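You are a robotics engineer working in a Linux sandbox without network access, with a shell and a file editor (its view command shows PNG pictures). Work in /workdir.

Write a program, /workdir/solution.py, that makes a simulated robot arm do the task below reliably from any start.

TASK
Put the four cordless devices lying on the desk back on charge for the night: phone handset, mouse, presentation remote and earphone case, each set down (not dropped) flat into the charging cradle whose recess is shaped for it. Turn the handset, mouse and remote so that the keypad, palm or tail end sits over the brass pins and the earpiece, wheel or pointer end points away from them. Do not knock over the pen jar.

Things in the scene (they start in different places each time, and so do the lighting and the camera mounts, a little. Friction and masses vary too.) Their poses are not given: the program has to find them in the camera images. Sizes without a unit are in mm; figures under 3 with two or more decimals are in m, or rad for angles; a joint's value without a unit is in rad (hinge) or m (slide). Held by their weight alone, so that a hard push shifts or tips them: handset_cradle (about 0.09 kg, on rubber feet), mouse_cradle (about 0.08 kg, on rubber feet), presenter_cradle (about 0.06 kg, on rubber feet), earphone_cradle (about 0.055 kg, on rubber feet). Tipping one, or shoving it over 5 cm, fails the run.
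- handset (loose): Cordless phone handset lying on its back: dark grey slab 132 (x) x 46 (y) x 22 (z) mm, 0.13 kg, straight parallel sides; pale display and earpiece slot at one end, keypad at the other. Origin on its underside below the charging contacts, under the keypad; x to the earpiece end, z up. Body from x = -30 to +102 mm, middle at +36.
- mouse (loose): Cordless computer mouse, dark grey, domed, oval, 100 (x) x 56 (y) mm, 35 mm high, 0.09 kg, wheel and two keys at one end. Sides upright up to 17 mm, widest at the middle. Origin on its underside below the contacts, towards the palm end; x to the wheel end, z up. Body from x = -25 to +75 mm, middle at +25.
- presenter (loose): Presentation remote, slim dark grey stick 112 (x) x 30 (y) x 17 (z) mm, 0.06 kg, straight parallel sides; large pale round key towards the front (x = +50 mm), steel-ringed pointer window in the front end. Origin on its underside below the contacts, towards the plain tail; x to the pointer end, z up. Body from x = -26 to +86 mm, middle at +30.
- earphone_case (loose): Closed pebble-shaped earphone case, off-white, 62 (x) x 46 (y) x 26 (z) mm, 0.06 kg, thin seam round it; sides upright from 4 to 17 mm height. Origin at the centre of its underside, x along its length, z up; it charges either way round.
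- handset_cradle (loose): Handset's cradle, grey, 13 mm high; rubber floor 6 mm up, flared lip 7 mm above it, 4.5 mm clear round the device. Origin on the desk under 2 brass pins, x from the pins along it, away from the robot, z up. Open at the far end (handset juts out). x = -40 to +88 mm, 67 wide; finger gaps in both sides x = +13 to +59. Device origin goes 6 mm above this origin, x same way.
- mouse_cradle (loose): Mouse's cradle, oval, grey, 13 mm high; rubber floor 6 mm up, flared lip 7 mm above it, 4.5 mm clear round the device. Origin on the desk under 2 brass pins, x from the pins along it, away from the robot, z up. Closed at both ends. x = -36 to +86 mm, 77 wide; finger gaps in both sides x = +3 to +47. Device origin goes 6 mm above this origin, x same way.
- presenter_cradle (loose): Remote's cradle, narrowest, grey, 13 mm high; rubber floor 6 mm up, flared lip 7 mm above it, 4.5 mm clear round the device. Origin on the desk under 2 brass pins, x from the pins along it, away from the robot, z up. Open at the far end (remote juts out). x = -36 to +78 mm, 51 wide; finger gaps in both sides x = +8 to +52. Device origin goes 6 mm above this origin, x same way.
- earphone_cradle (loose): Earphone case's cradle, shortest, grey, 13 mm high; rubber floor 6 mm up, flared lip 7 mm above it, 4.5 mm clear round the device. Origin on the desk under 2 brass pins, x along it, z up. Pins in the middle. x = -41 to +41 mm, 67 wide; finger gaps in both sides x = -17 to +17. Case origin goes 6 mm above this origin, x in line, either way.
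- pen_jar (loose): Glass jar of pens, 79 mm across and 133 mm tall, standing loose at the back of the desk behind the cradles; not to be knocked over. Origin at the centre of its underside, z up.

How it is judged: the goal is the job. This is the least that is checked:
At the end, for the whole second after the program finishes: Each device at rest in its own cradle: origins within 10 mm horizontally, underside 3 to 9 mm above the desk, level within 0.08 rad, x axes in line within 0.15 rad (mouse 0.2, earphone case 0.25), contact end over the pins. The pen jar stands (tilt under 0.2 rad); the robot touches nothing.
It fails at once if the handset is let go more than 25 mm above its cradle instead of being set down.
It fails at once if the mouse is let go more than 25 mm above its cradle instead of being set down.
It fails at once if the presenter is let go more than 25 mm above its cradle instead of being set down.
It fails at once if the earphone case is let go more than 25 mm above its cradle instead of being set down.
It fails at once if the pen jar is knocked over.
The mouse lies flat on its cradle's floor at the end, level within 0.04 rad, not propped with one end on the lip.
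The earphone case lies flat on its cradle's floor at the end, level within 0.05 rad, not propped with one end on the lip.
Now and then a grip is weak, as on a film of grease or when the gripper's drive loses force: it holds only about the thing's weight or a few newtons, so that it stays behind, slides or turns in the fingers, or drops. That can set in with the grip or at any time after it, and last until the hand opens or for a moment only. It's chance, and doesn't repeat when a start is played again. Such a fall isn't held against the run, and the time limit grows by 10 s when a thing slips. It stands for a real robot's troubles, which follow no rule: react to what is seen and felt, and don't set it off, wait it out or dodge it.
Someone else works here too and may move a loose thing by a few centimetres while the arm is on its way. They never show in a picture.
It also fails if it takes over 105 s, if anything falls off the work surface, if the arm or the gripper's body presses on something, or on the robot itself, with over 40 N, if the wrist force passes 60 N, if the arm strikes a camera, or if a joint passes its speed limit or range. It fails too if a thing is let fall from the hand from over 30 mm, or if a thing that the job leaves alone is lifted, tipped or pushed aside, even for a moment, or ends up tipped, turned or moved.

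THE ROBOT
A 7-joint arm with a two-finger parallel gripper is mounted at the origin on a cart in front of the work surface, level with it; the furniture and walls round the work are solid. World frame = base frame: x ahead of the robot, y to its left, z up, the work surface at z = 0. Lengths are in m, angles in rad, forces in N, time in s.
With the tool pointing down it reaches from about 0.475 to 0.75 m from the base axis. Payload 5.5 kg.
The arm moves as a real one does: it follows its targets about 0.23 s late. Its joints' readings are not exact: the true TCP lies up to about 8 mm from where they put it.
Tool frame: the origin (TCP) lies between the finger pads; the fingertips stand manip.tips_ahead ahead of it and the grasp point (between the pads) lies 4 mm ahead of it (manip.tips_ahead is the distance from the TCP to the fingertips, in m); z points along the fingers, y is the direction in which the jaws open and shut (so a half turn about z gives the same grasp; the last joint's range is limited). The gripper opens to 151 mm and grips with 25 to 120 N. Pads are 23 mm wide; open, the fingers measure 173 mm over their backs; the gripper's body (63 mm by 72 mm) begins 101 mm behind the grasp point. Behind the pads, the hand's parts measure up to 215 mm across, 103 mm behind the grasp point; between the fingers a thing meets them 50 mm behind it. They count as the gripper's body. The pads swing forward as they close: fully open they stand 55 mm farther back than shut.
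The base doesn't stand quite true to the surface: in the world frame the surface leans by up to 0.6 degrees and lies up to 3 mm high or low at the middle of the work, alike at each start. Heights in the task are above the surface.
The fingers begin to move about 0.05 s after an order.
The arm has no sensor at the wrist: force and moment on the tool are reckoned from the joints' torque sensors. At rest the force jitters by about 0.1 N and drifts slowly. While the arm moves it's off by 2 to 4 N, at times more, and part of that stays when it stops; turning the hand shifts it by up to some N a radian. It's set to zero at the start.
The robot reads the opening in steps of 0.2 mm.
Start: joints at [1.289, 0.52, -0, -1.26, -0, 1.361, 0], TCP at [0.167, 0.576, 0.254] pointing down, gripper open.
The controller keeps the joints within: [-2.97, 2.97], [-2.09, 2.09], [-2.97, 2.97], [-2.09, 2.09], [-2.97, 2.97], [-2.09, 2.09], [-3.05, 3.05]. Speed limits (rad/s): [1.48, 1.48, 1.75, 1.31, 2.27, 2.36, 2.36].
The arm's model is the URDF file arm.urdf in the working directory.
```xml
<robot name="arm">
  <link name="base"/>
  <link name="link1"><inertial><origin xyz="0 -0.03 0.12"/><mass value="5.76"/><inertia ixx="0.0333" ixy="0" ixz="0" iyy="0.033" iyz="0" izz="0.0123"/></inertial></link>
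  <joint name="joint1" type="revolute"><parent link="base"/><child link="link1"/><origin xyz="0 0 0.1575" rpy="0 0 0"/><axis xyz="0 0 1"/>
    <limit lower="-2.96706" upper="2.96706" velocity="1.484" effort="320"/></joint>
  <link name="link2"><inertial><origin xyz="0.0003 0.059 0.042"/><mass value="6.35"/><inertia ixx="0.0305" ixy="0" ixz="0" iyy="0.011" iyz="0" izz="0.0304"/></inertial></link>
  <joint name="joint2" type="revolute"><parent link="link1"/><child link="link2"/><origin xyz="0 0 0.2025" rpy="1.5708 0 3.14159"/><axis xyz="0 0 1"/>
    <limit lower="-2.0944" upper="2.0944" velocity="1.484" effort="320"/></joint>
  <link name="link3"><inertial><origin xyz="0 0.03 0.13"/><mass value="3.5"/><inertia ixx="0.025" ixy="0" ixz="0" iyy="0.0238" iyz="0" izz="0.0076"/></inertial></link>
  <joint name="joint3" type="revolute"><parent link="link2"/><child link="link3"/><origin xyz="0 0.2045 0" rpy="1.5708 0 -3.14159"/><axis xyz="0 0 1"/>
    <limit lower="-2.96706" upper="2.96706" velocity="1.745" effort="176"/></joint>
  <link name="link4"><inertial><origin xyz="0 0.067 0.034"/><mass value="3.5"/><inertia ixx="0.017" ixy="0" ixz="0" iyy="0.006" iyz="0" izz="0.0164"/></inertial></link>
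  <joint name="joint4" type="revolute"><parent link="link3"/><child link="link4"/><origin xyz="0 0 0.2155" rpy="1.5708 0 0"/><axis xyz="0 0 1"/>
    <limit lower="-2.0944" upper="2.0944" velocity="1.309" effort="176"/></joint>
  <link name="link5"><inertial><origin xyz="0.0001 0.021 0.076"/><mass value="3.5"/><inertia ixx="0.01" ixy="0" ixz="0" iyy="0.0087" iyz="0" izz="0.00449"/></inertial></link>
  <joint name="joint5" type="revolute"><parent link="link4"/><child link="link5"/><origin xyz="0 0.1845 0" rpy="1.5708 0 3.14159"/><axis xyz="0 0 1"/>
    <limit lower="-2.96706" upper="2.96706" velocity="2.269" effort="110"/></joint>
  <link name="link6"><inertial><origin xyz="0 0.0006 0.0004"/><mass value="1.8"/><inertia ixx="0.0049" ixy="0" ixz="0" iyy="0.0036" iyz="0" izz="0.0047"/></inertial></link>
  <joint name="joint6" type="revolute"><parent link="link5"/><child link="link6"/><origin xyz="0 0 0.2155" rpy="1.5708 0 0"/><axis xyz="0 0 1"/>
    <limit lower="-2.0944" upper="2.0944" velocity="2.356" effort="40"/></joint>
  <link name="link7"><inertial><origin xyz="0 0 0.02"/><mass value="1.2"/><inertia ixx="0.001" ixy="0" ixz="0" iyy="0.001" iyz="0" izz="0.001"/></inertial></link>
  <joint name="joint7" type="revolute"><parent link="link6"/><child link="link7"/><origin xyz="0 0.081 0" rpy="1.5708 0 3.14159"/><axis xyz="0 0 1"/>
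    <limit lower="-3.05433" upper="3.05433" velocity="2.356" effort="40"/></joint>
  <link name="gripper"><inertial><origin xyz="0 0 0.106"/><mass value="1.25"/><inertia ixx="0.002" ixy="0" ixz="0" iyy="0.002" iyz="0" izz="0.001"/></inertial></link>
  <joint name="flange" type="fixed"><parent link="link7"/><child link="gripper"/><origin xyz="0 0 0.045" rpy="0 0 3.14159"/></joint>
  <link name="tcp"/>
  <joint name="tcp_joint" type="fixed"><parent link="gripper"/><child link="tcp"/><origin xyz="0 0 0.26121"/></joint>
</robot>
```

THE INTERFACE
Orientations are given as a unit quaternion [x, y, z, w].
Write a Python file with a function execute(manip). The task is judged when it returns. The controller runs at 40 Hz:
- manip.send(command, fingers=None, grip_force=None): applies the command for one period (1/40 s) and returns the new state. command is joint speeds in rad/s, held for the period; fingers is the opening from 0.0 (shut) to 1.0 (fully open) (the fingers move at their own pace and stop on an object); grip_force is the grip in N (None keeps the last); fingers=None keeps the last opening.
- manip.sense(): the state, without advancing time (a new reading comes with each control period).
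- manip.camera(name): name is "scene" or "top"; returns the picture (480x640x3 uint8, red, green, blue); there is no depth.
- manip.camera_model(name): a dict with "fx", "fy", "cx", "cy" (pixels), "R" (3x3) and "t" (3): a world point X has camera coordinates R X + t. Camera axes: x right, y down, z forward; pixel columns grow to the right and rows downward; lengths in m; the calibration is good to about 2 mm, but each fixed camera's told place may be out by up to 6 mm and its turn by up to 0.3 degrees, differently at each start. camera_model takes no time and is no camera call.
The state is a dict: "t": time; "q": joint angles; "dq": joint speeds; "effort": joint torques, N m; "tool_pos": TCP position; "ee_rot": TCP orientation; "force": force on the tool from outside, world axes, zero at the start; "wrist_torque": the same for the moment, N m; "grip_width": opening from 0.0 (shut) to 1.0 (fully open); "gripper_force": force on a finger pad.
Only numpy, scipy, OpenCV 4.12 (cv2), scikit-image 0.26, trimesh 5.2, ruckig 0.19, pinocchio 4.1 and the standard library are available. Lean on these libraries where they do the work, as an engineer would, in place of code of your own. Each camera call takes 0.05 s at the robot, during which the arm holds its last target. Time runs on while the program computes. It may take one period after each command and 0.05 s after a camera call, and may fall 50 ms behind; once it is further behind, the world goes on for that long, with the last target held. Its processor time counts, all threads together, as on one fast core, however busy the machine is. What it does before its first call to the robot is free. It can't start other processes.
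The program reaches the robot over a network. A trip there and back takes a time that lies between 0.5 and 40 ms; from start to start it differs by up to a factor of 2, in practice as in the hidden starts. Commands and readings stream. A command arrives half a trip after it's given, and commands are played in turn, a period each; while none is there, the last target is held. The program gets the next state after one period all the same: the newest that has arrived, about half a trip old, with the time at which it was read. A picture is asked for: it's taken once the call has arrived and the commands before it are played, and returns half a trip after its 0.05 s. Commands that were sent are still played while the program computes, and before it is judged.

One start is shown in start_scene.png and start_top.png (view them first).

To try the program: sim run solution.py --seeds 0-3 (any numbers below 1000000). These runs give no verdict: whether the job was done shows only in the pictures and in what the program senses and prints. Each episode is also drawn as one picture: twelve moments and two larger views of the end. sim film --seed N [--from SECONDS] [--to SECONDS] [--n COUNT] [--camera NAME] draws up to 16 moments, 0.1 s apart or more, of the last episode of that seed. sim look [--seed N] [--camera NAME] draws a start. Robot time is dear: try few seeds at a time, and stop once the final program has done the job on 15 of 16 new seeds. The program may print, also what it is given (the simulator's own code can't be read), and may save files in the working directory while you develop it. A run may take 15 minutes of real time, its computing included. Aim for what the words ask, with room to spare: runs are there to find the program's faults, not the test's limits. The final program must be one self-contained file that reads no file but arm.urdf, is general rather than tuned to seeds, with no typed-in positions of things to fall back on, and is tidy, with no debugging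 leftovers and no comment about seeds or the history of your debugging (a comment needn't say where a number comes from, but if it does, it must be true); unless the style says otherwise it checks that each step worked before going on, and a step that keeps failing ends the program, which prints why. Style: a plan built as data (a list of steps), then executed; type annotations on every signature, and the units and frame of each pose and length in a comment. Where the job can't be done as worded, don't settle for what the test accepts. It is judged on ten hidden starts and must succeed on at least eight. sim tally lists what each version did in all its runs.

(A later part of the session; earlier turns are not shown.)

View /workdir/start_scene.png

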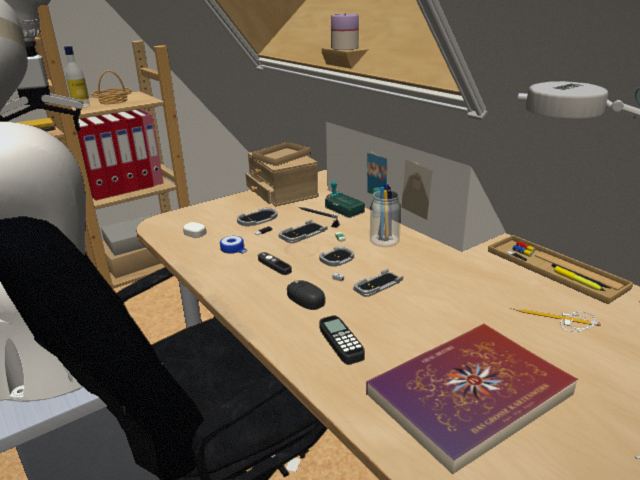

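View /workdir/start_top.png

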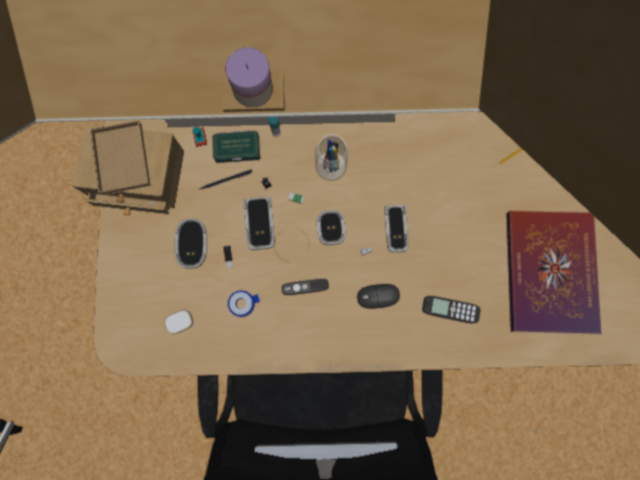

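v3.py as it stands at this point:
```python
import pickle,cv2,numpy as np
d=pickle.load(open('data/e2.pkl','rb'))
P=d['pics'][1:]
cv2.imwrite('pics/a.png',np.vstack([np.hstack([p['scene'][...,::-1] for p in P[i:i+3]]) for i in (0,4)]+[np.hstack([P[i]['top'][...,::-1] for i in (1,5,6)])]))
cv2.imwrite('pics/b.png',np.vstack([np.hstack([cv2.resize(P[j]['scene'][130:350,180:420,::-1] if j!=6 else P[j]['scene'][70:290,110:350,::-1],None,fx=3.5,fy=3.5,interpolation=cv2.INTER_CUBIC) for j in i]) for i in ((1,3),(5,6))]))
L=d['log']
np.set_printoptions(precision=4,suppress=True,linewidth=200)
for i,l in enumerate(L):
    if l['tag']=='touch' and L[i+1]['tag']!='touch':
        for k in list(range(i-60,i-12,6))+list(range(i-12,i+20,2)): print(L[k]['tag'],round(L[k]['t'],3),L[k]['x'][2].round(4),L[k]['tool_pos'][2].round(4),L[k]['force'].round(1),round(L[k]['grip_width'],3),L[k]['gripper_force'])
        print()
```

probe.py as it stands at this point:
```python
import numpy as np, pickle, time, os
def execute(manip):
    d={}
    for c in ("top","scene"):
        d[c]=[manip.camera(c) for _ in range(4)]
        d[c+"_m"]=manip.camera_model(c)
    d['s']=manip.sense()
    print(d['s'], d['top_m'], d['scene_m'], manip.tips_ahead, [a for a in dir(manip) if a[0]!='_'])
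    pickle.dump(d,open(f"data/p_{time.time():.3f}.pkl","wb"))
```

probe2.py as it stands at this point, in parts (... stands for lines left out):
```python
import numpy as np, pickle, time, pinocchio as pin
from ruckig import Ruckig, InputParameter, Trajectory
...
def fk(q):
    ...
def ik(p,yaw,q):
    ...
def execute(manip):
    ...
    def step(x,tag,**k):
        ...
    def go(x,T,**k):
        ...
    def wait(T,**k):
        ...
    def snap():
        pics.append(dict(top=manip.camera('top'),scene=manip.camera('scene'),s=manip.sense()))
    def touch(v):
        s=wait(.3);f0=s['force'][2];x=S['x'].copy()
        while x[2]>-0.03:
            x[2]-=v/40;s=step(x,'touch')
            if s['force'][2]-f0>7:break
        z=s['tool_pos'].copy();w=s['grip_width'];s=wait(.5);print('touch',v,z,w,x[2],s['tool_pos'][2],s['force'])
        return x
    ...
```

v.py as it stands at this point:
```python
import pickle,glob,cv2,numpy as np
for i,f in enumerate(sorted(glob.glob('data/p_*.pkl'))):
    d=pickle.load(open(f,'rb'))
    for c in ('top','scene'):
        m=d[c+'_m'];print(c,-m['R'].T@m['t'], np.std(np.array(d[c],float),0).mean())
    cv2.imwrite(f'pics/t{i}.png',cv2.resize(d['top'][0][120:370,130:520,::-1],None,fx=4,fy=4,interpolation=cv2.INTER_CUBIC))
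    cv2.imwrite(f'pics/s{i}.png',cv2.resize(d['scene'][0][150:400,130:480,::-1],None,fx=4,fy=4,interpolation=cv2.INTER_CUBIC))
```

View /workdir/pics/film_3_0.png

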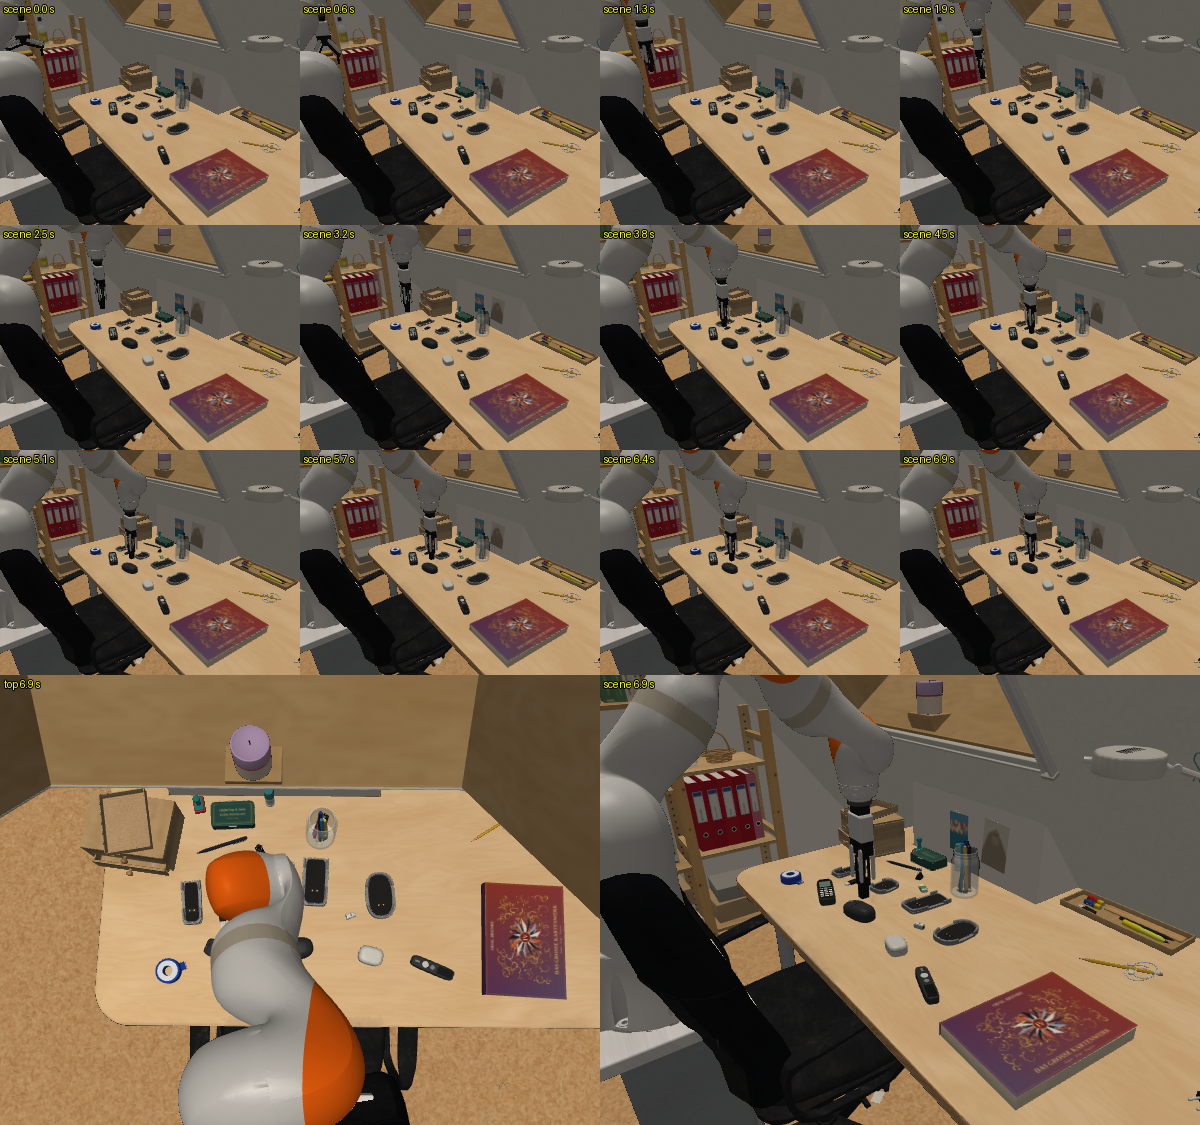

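```bash
cd /workdir; python3 - <<'E'
s=open('probe2.py').read()
a=s.index("    def touch(v)")
s=s[:a]+'''    def save():pickle.dump(dict(log=log,pics=pics,m={c:manip.camera_model(c) for c in('top','scene')}),open('data/e2.pkl','wb'))
    def touch(v):
        s=wait(.4);f0=s['force'][2];x=S['x'].copy()
        while x[2]>-0.04:
            x[2]-=v/40;s=step(x,'touch')
            if s['force'][2]-f0>6:break
        z=s['tool_pos'].copy();w=s['grip_width']
        for k in range(3):
            x[2]+=.001;step(x,'back')
        s=wait(.6);print('touch',v,z,w,x[2],s['tool_pos'][2],s['force']);save()
        return x
    snap()
    go([.5,.3,.15,0],2.5,fingers=0.)
    go([.57,.12,.034,0],1.5);wait(.5);snap()
    x=touch(.004);snap();x[2]+=.004;go(x,.6)
    wait(1.2,fingers=.3);x=touch(.006);snap();x[2]+=.0;go(x,.1)
    wait(1.2,fingers=.5);x=touch(.008);snap();x[2]+=.08;go(x,.8)
    go([.56,-.25,.08,0],2,fingers=0);go([.56,-.25,.036,0],.7);x=touch(.006);snap();x[2]+=.1;go(x,.8)
    go([.5,-.3,.08,np.pi/2],2,fingers=.6);wait(.5);snap()
    go([.5,.3,.08,np.pi/2],2.5);wait(.5);snap();save()
'''
open('probe2.py','w').write(s)
E
sim run probe2.py --seeds 0; python3 v3.py
```

View /workdir/pics/a.png

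View /workdir/pics/b.png

```text
seed 0: ran (30.3 s, 0.05 s of it while the program computed)
  peaks (forces smoothed over 0.04 s; joint_speed as a share of its limit): {'wrist_N': 20.82, 'joint_speed': 0.81}
  printed:
      R =
         0.27808     0.960558 -3.57079e-06
        0.960558     -0.27808 -6.24678e-06
    -6.99336e-06 -1.69285e-06           -1
      p = 0.166851 0.576339 0.254002
    
    [ 0.16685067  0.57633928  0.25400205 -1.85259062]
    touch 0.004 [0.57001534 0.1199976  0.02753655] 0.0 0.029499999999999957 0.02944433169349655 [-6.97410139 -5.43246719 -1.31959636]
    touch 0.006 [0.57001814 0.11998944 0.02420106] 0.3006763925729443 0.025699999999999952 0.025647624603158028 [-7.37935507 -5.56071973 -0.90724312]
    touch 0.008 [0.57000727 0.11999764 0.01801876] 0.5002519893899204 0.019100000000000013 0.019052332548295463 [-7.82414459 -6.0290662  -0.63475874]
    touch 0.006 [ 0.56001641 -0.25000288  0.02958166] 0.0 0.031050000000000064 0.03099894831626595 [-6.82127151 -2.05186958  0.21115988]
seed 0 drawn, picture: /workdir/pics/film_4_0.png
1 run
touch 5.525 0.0325 0.0334 [-7.6 -5.4 -0.4] -0.0 0.0
touch 5.675 0.0319 0.0328 [-7.5 -5.4 -0.5] 0.0 0.0
touch 5.825 0.0313 0.0322 [-7.6 -5.4 -0.5] 0.0 0.0
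touch 5.975 0.0307 0.0317 [-7.4 -5.6 -0.3] 0.0 0.0
touch 6.125 0.0301 0.0311 [-7.4 -5.4 -0.6] 0.0 0.0
touch 6.275 0.0295 0.0305 [-7.2 -5.5 -0.6] -0.0 0.0
touch 6.425 0.0289 0.0299 [-7.2 -5.5 -0.5] -0.0 0.0
touch 6.575 0.0283 0.0293 [-7.2 -5.5 -0.3] -0.0 0.0
touch 6.725 0.0277 0.0287 [-7.1 -5.3 -0.2] -0.0 0.0
touch 6.775 0.0275 0.0285 [-7.3 -5.4 -0.3] -0.0 0.0
touch 6.825 0.0273 0.0283 [-7.3 -5.3 -0.3] -0.0 0.0
touch 6.875 0.0271 0.0281 [-7.5 -5.2 -0.4] 0.0 0.0
touch 6.925 0.0269 0.0279 [-7.4 -5.1 -0.3] 0.0 0.0
touch 6.975 0.0267 0.0277 [-7.5 -5.2  0.2] 0.0 0.30799365459643013
touch 7.025 0.0265 0.0275 [-9.2 -5.6  7.9] 0.0 4.197253045772413
back 7.075 0.0285 0.0275 [-10.6  -5.9  13.6] 0.0 6.979792001875467
wait 7.125 0.0295 0.0275 [-10.3  -5.9  11. ] 0.0 5.698798590565275
wait 7.175 0.0295 0.0277 [-8.2 -5.2  0.4] 0.0 0.5163668919249176
wait 7.225 0.0295 0.0279 [-7.4 -5.1 -0.7] 0.0 0.0
wait 7.275 0.0295 0.0283 [-7.2 -5.1 -0.9] 0.0 0.0
wait 7.325 0.0295 0.0286 [-7.3 -5.4 -0.9] 0.0 0.0
wait 7.375 0.0295 0.0289 [-7.2 -5.4 -1.1] 0.0 0.0
wait 7.425 0.0295 0.0291 [-7.3 -5.5 -1.3] -0.0 0.0
wait 7.475 0.0295 0.0292 [-7.1 -5.6 -1.4] -0.0 0.0

touch 10.333 0.0317 0.0329 [-7.1 -5.9 -1.1] 0.299 0.0
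touch 10.483 0.0308 0.0322 [-7.1 -5.6 -0.8] 0.299 0.0
touch 10.633 0.0299 0.0313 [-7.1 -5.8 -0.4] 0.299 0.0
touch 10.783 0.029 0.0304 [-7.2 -5.8 -0. ] 0.299 0.0
touch 10.933 0.0281 0.0295 [-7.3 -5.6  0.1] 0.299 0.0
touch 11.083 0.0272 0.0286 [-7.2 -5.7 -0.2] 0.299 0.0
touch 11.233 0.0263 0.0277 [-7.4 -5.8 -0.2] 0.299 0.0
touch 11.383 0.0254 0.0268 [-7.9 -5.8 -0.1] 0.299 0.0
touch 11.533 0.0245 0.0259 [-7.8 -5.7  0. ] 0.299 0.0
touch 11.583 0.0242 0.0256 [-7.6 -5.7 -0.2] 0.299 0.0
touch 11.633 0.0239 0.0253 [-7.9 -5.7  0. ] 0.299 0.0
touch 11.683 0.0236 0.025 [-7.7 -5.7  0. ] 0.299 0.0
touch 11.733 0.0233 0.0247 [-7.5 -5.8 -0.1] 0.299 0.0
touch 11.783 0.023 0.0244 [-7.3 -5.8 -0.1] 0.299 8.460071845448058e-05
touch 11.833 0.0227 0.0242 [-9.3 -6.2  9.7] 0.301 4.993747627304401
back 11.883 0.0247 0.0241 [-11.1  -6.4  17.8] 0.301 9.024301633617142
wait 11.933 0.0257 0.0241 [-11.3  -6.3  18. ] 0.301 9.160514182731276
wait 11.983 0.0257 0.0242 [-9.7 -6.   7.7] 0.301 3.9864803917589597
wait 12.033 0.0257 0.0244 [-7.8 -6.  -0.2] 0.299 0.1798386478139946
wait 12.083 0.0257 0.0246 [-7.4 -5.9 -0.5] 0.299 0.0
wait 12.133 0.0257 0.0249 [-7.4 -5.8 -0.6] 0.299 0.0
wait 12.183 0.0257 0.0251 [-7.3 -5.8 -0.8] 0.299 0.0
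wait 12.233 0.0257 0.0253 [-7.3 -5.7 -0.7] 0.299 0.0
wait 12.283 0.0257 0.0254 [-7.4 -5.7 -0.8] 0.299 0.0

wait 14.042 0.0257 0.0257 [-7.4 -5.5 -0.9] 0.5 0.0
wait 14.192 0.0257 0.0257 [-7.4 -5.6 -0.8] 0.5 0.0
wait 14.342 0.0257 0.0257 [-7.5 -5.6 -0.8] 0.5 0.0
touch 14.492 0.0245 0.0256 [-7.4 -5.6 -0.7] 0.5 0.0
touch 14.642 0.0233 0.0249 [-7.5 -5.9 -0.9] 0.5 0.0
touch 14.792 0.0221 0.0239 [-7.4 -5.7 -0.8] 0.5 0.0
touch 14.942 0.0209 0.0228 [-7.2 -5.9 -0.6] 0.5 0.0
touch 15.092 0.0197 0.0216 [-7.5 -5.8 -0.1] 0.5 0.0
touch 15.242 0.0185 0.0204 [-7.5 -6.   0.1] 0.5 0.0
touch 15.292 0.0181 0.02 [-7.5 -6.1  0. ] 0.5 0.0
touch 15.342 0.0177 0.0196 [-7.6 -6.2 -0. ] 0.5 0.0
touch 15.392 0.0173 0.0192 [-7.7 -6.2 -0. ] 0.5 0.0
touch 15.442 0.0169 0.0188 [-7.8 -6.3 -0.1] 0.5 0.0
touch 15.492 0.0165 0.0184 [-7.9 -6.3 -0. ] 0.5 0.0
touch 15.542 0.0161 0.018 [-8.7 -6.6  6.6] 0.5 3.6587447969941422
back 15.592 0.0181 0.0179 [-11.8  -6.7  19.8] 0.5 9.98727993835928
wait 15.642 0.0191 0.0178 [-12.5  -6.6  22.3] 0.5 11.29251506383298
wait 15.692 0.0191 0.0179 [-11.1  -6.5  13. ] 0.5 6.607862888777163
wait 15.742 0.0191 0.0181 [-9.1 -6.4  4.2] 0.5 2.2242464183000266
wait 15.792 0.0191 0.0182 [-7.6 -6.3 -0.4] 0.5 0.0190864490556919
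wait 15.842 0.0191 0.0184 [-7.8 -6.3 -0.5] 0.5 0.0
wait 15.892 0.0191 0.0186 [-7.8 -6.3 -0.5] 0.5 0.0
wait 15.942 0.0191 0.0187 [-7.8 -6.  -0.5] 0.5 0.0
wait 15.992 0.0191 0.0188 [-7.9 -6.1 -0.5] 0.5 0.0

wait 20.075 0.036 0.0384 [-6.7 -2.1  0.9] -0.0 0.0
wait 20.225 0.036 0.0368 [-6.9 -2.2  0.9] 0.0 0.0
touch 20.375 0.0353 0.0362 [-6.9 -2.6  0.9] 0.0 0.0
touch 20.525 0.0344 0.0356 [-6.4 -2.6  0.9] 0.0 0.0
touch 20.675 0.0335 0.0348 [-6.3 -2.5  0.7] 0.0 0.0
touch 20.825 0.0326 0.034 [-6.5 -2.6  1. ] -0.0 0.0
touch 20.975 0.0317 0.0331 [-6.6 -2.4  0.7] 0.0 0.0
touch 21.125 0.0308 0.0322 [-6.7 -2.5  0.8] 0.0 0.0
touch 21.275 0.0299 0.0313 [-6.7 -2.4  1.1] 0.0 0.0
touch 21.325 0.0296 0.031 [-6.8 -2.3  1. ] 0.0 0.0
touch 21.375 0.0293 0.0307 [-6.8 -2.3  1.5] -0.0 0.0
touch 21.425 0.029 0.0304 [-6.6 -2.1  1.2] 0.0 0.0
touch 21.475 0.0287 0.0301 [-6.8 -2.1  1.1] -0.0 0.0
touch 21.525 0.0284 0.0298 [-6.7 -1.9  1. ] -0.0 0.0
touch 21.575 0.0281 0.0296 [-8.8 -1.  11.9] 0.0 5.589400615499471
back 21.625 0.0301 0.0295 [-10.7  -0.3  19.3] 0.0 9.302311690407805
wait 21.675 0.0311 0.0295 [-10.8  -0.3  18.7] 0.0 9.058441127417609
wait 21.725 0.0311 0.0296 [-9.  -1.1  8.4] 0.0 3.8529022419606918
wait 21.775 0.0311 0.0298 [-7.  -1.9  0.7] 0.0 0.11582580318922453
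wait 21.825 0.0311 0.03 [-6.5 -2.   0.6] 0.0 0.0
wait 21.875 0.0311 0.0303 [-6.7 -2.2  0.5] 0.0 0.0
wait 21.925 0.0311 0.0305 [-6.6 -2.1  0.6] 0.0 0.0
wait 21.975 0.0311 0.0306 [-6.7 -2.   0.6] 0.0 0.0
wait 22.025 0.0311 0.0308 [-6.7 -2.   0.4] -0.0 0.0
```

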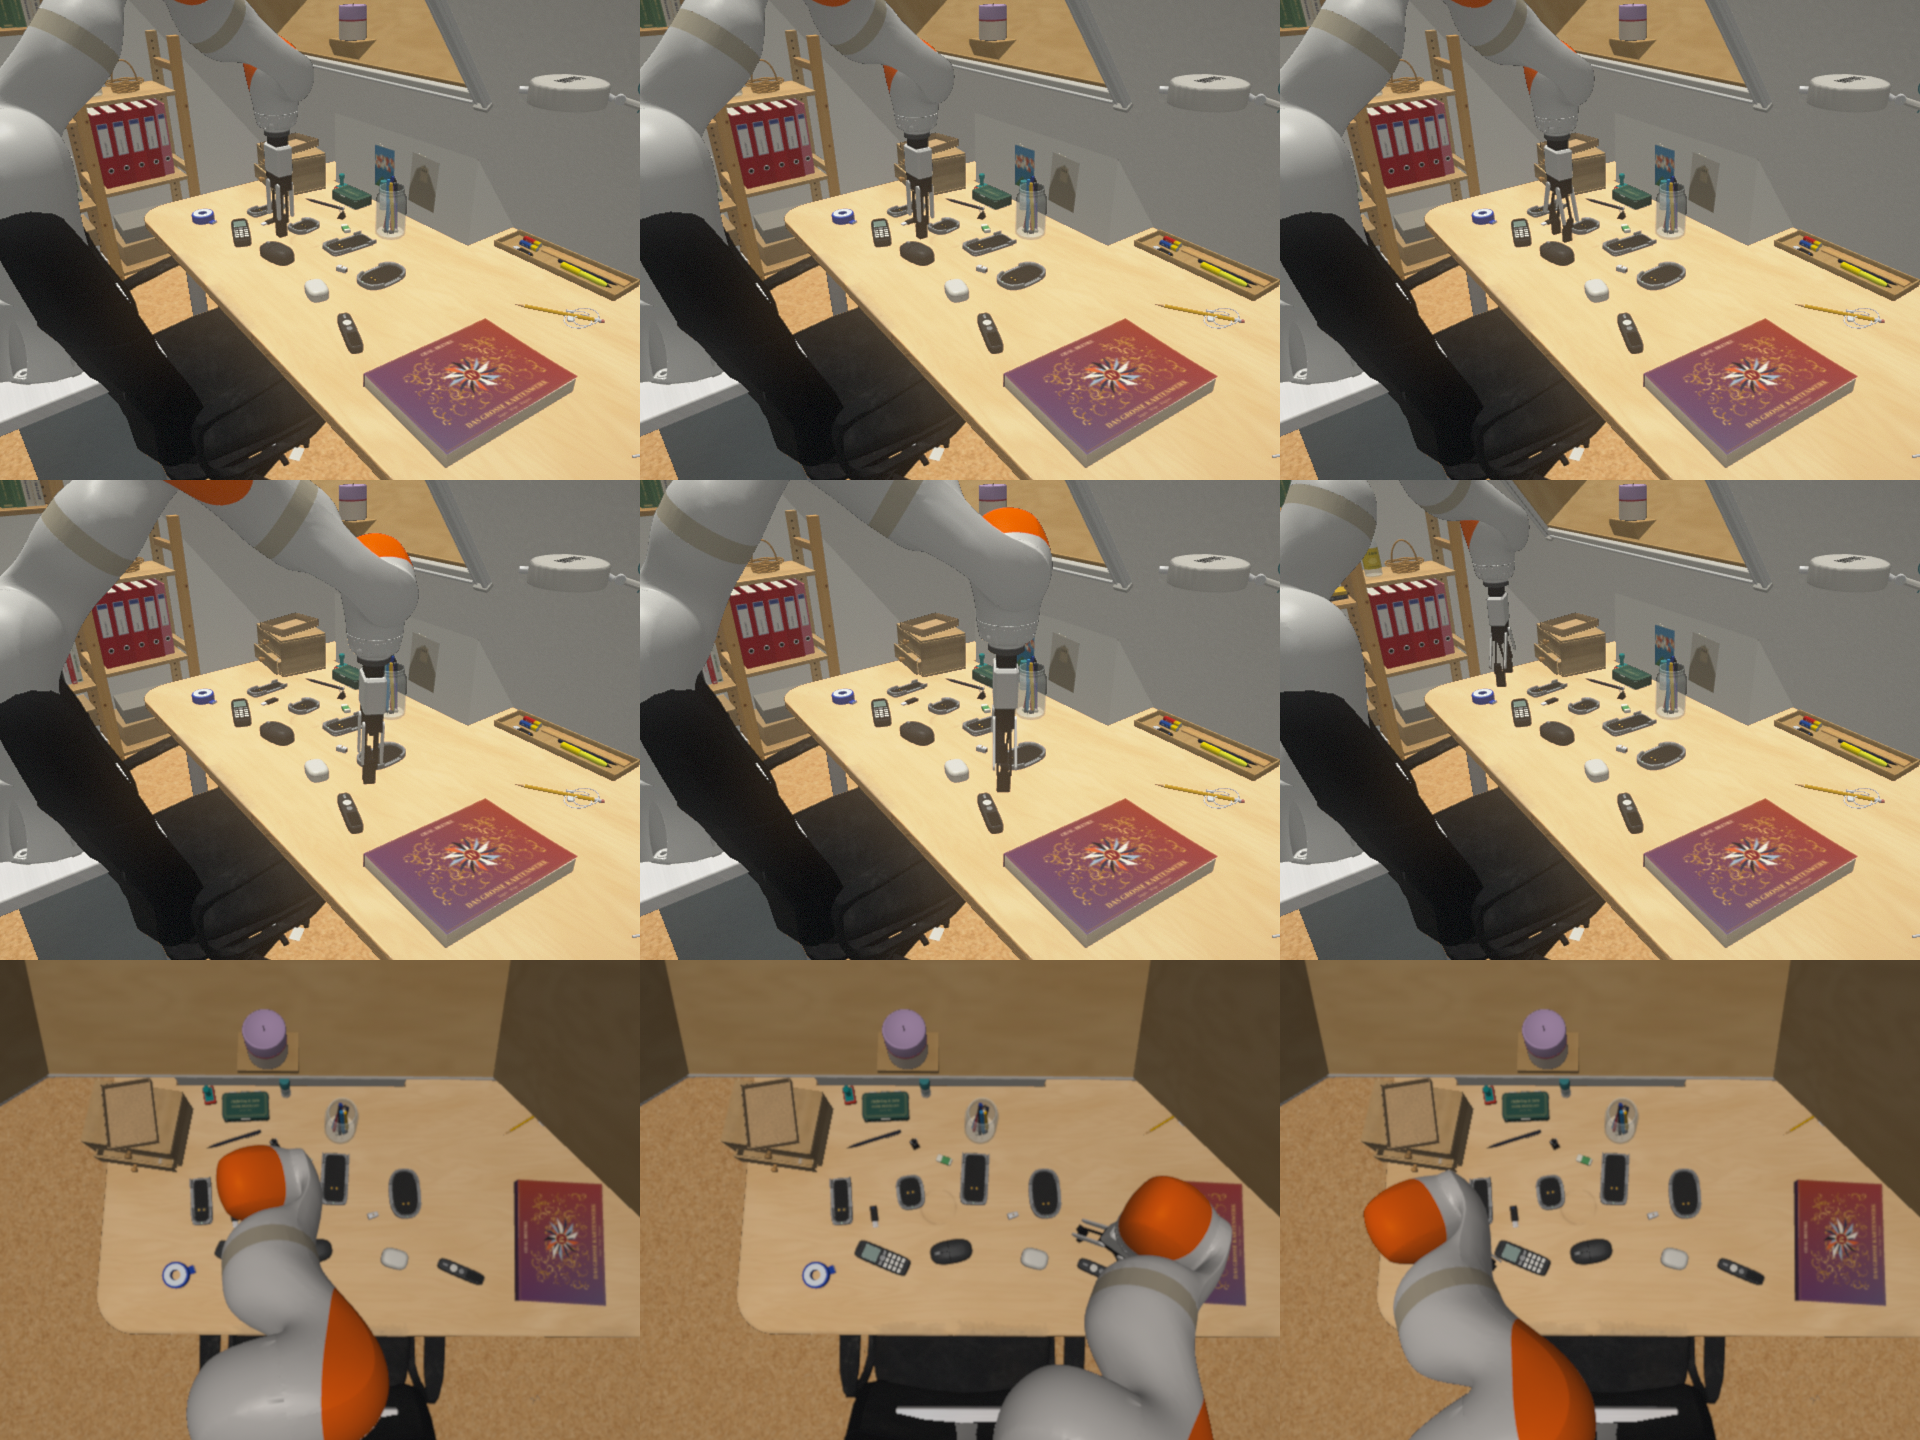

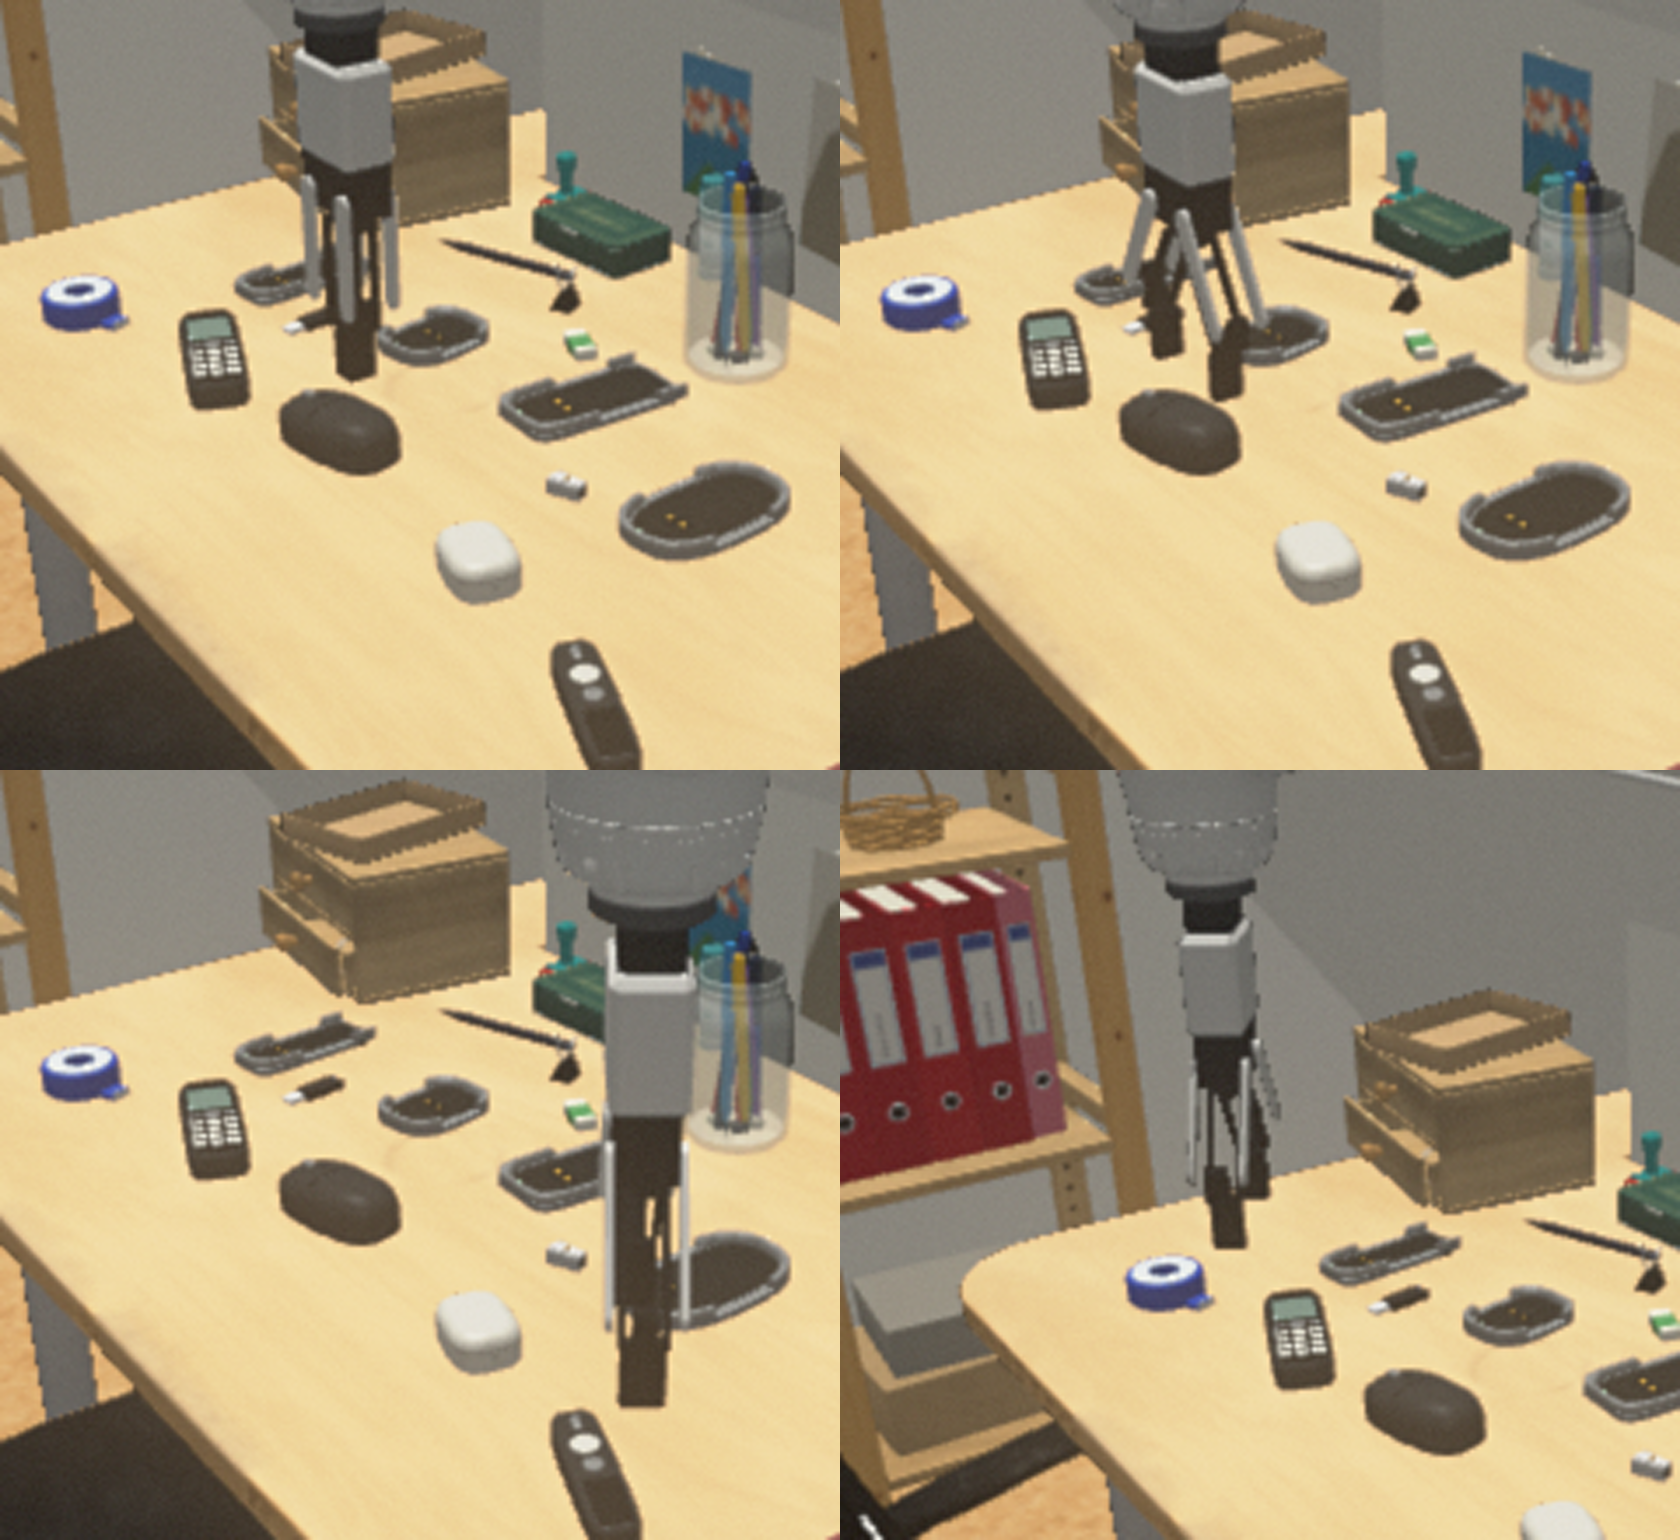

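```bash
cd /workdir; sed -i '/print(d/d; s/range(4)/range(2)/' probe.py; sim run probe.py --seeds 2-7 | grep -c ran; cat > v4.py <<'E'
import pickle,glob,cv2,numpy as np
rows=[];rows2=[]
for i,f in enumerate(sorted(glob.glob('data/p_*.pkl'))):
    d=pickle.load(open(f,'rb'))
    m=d['top_m'];K=np.array([[m['fx'],0,m['cx']],[0,m['fy'],m['cy']],[0,0,1]])
    H=K@np.c_[m['R'][:,:2],m['t']]
    A=np.array([[0,-1/1000,.86],[-1/1000,0,.48],[0,0,1]])
    r=cv2.warpPerspective(d['top'][0],H@A,(940,480),flags=cv2.WARP_INVERSE_MAP|cv2.INTER_CUBIC)
    rows.append(r[...,::-1])
    s=d['scene'][0][170:380,150:450].astype(float)
    rows2.append(cv2.resize(np.hstack([s[...,::-1],np.repeat(((s[...,0]-s[...,2])*2+30)[...,None],3,2)]).clip(0,255).astype(np.uint8),None,fx=1.6,fy=1.6))
    print(np.median(d['top'][0][200:330,150:450].reshape(-1,3),0),np.median(s.reshape(-1,3),0))
cv2.imwrite('pics/a.png',np.vstack([np.hstack(rows[i:i+2]) for i in range(0,8,2)]))
cv2.imwrite('pics/b.png',np.vstack([np.hstack(rows2[i:i+2]) for i in range(0,8,2)]))
E
python3 v4.py
```

View /workdir/pics/a.png

View /workdir/pics/b.png

```text
6
[186. 153. 111.] [234. 204. 148.]
[179. 155. 106.] [232. 193. 130.]
[185. 156. 118.] [236. 204. 146.]
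[187. 154. 115.] [229. 197. 142.]
[164. 141. 111.] [225. 196. 151.]
[162. 138. 107.] [229. 200. 152.]
[163. 139. 108.] [209. 176. 131.]
[169. 142. 109.] [226. 193. 145.]
```

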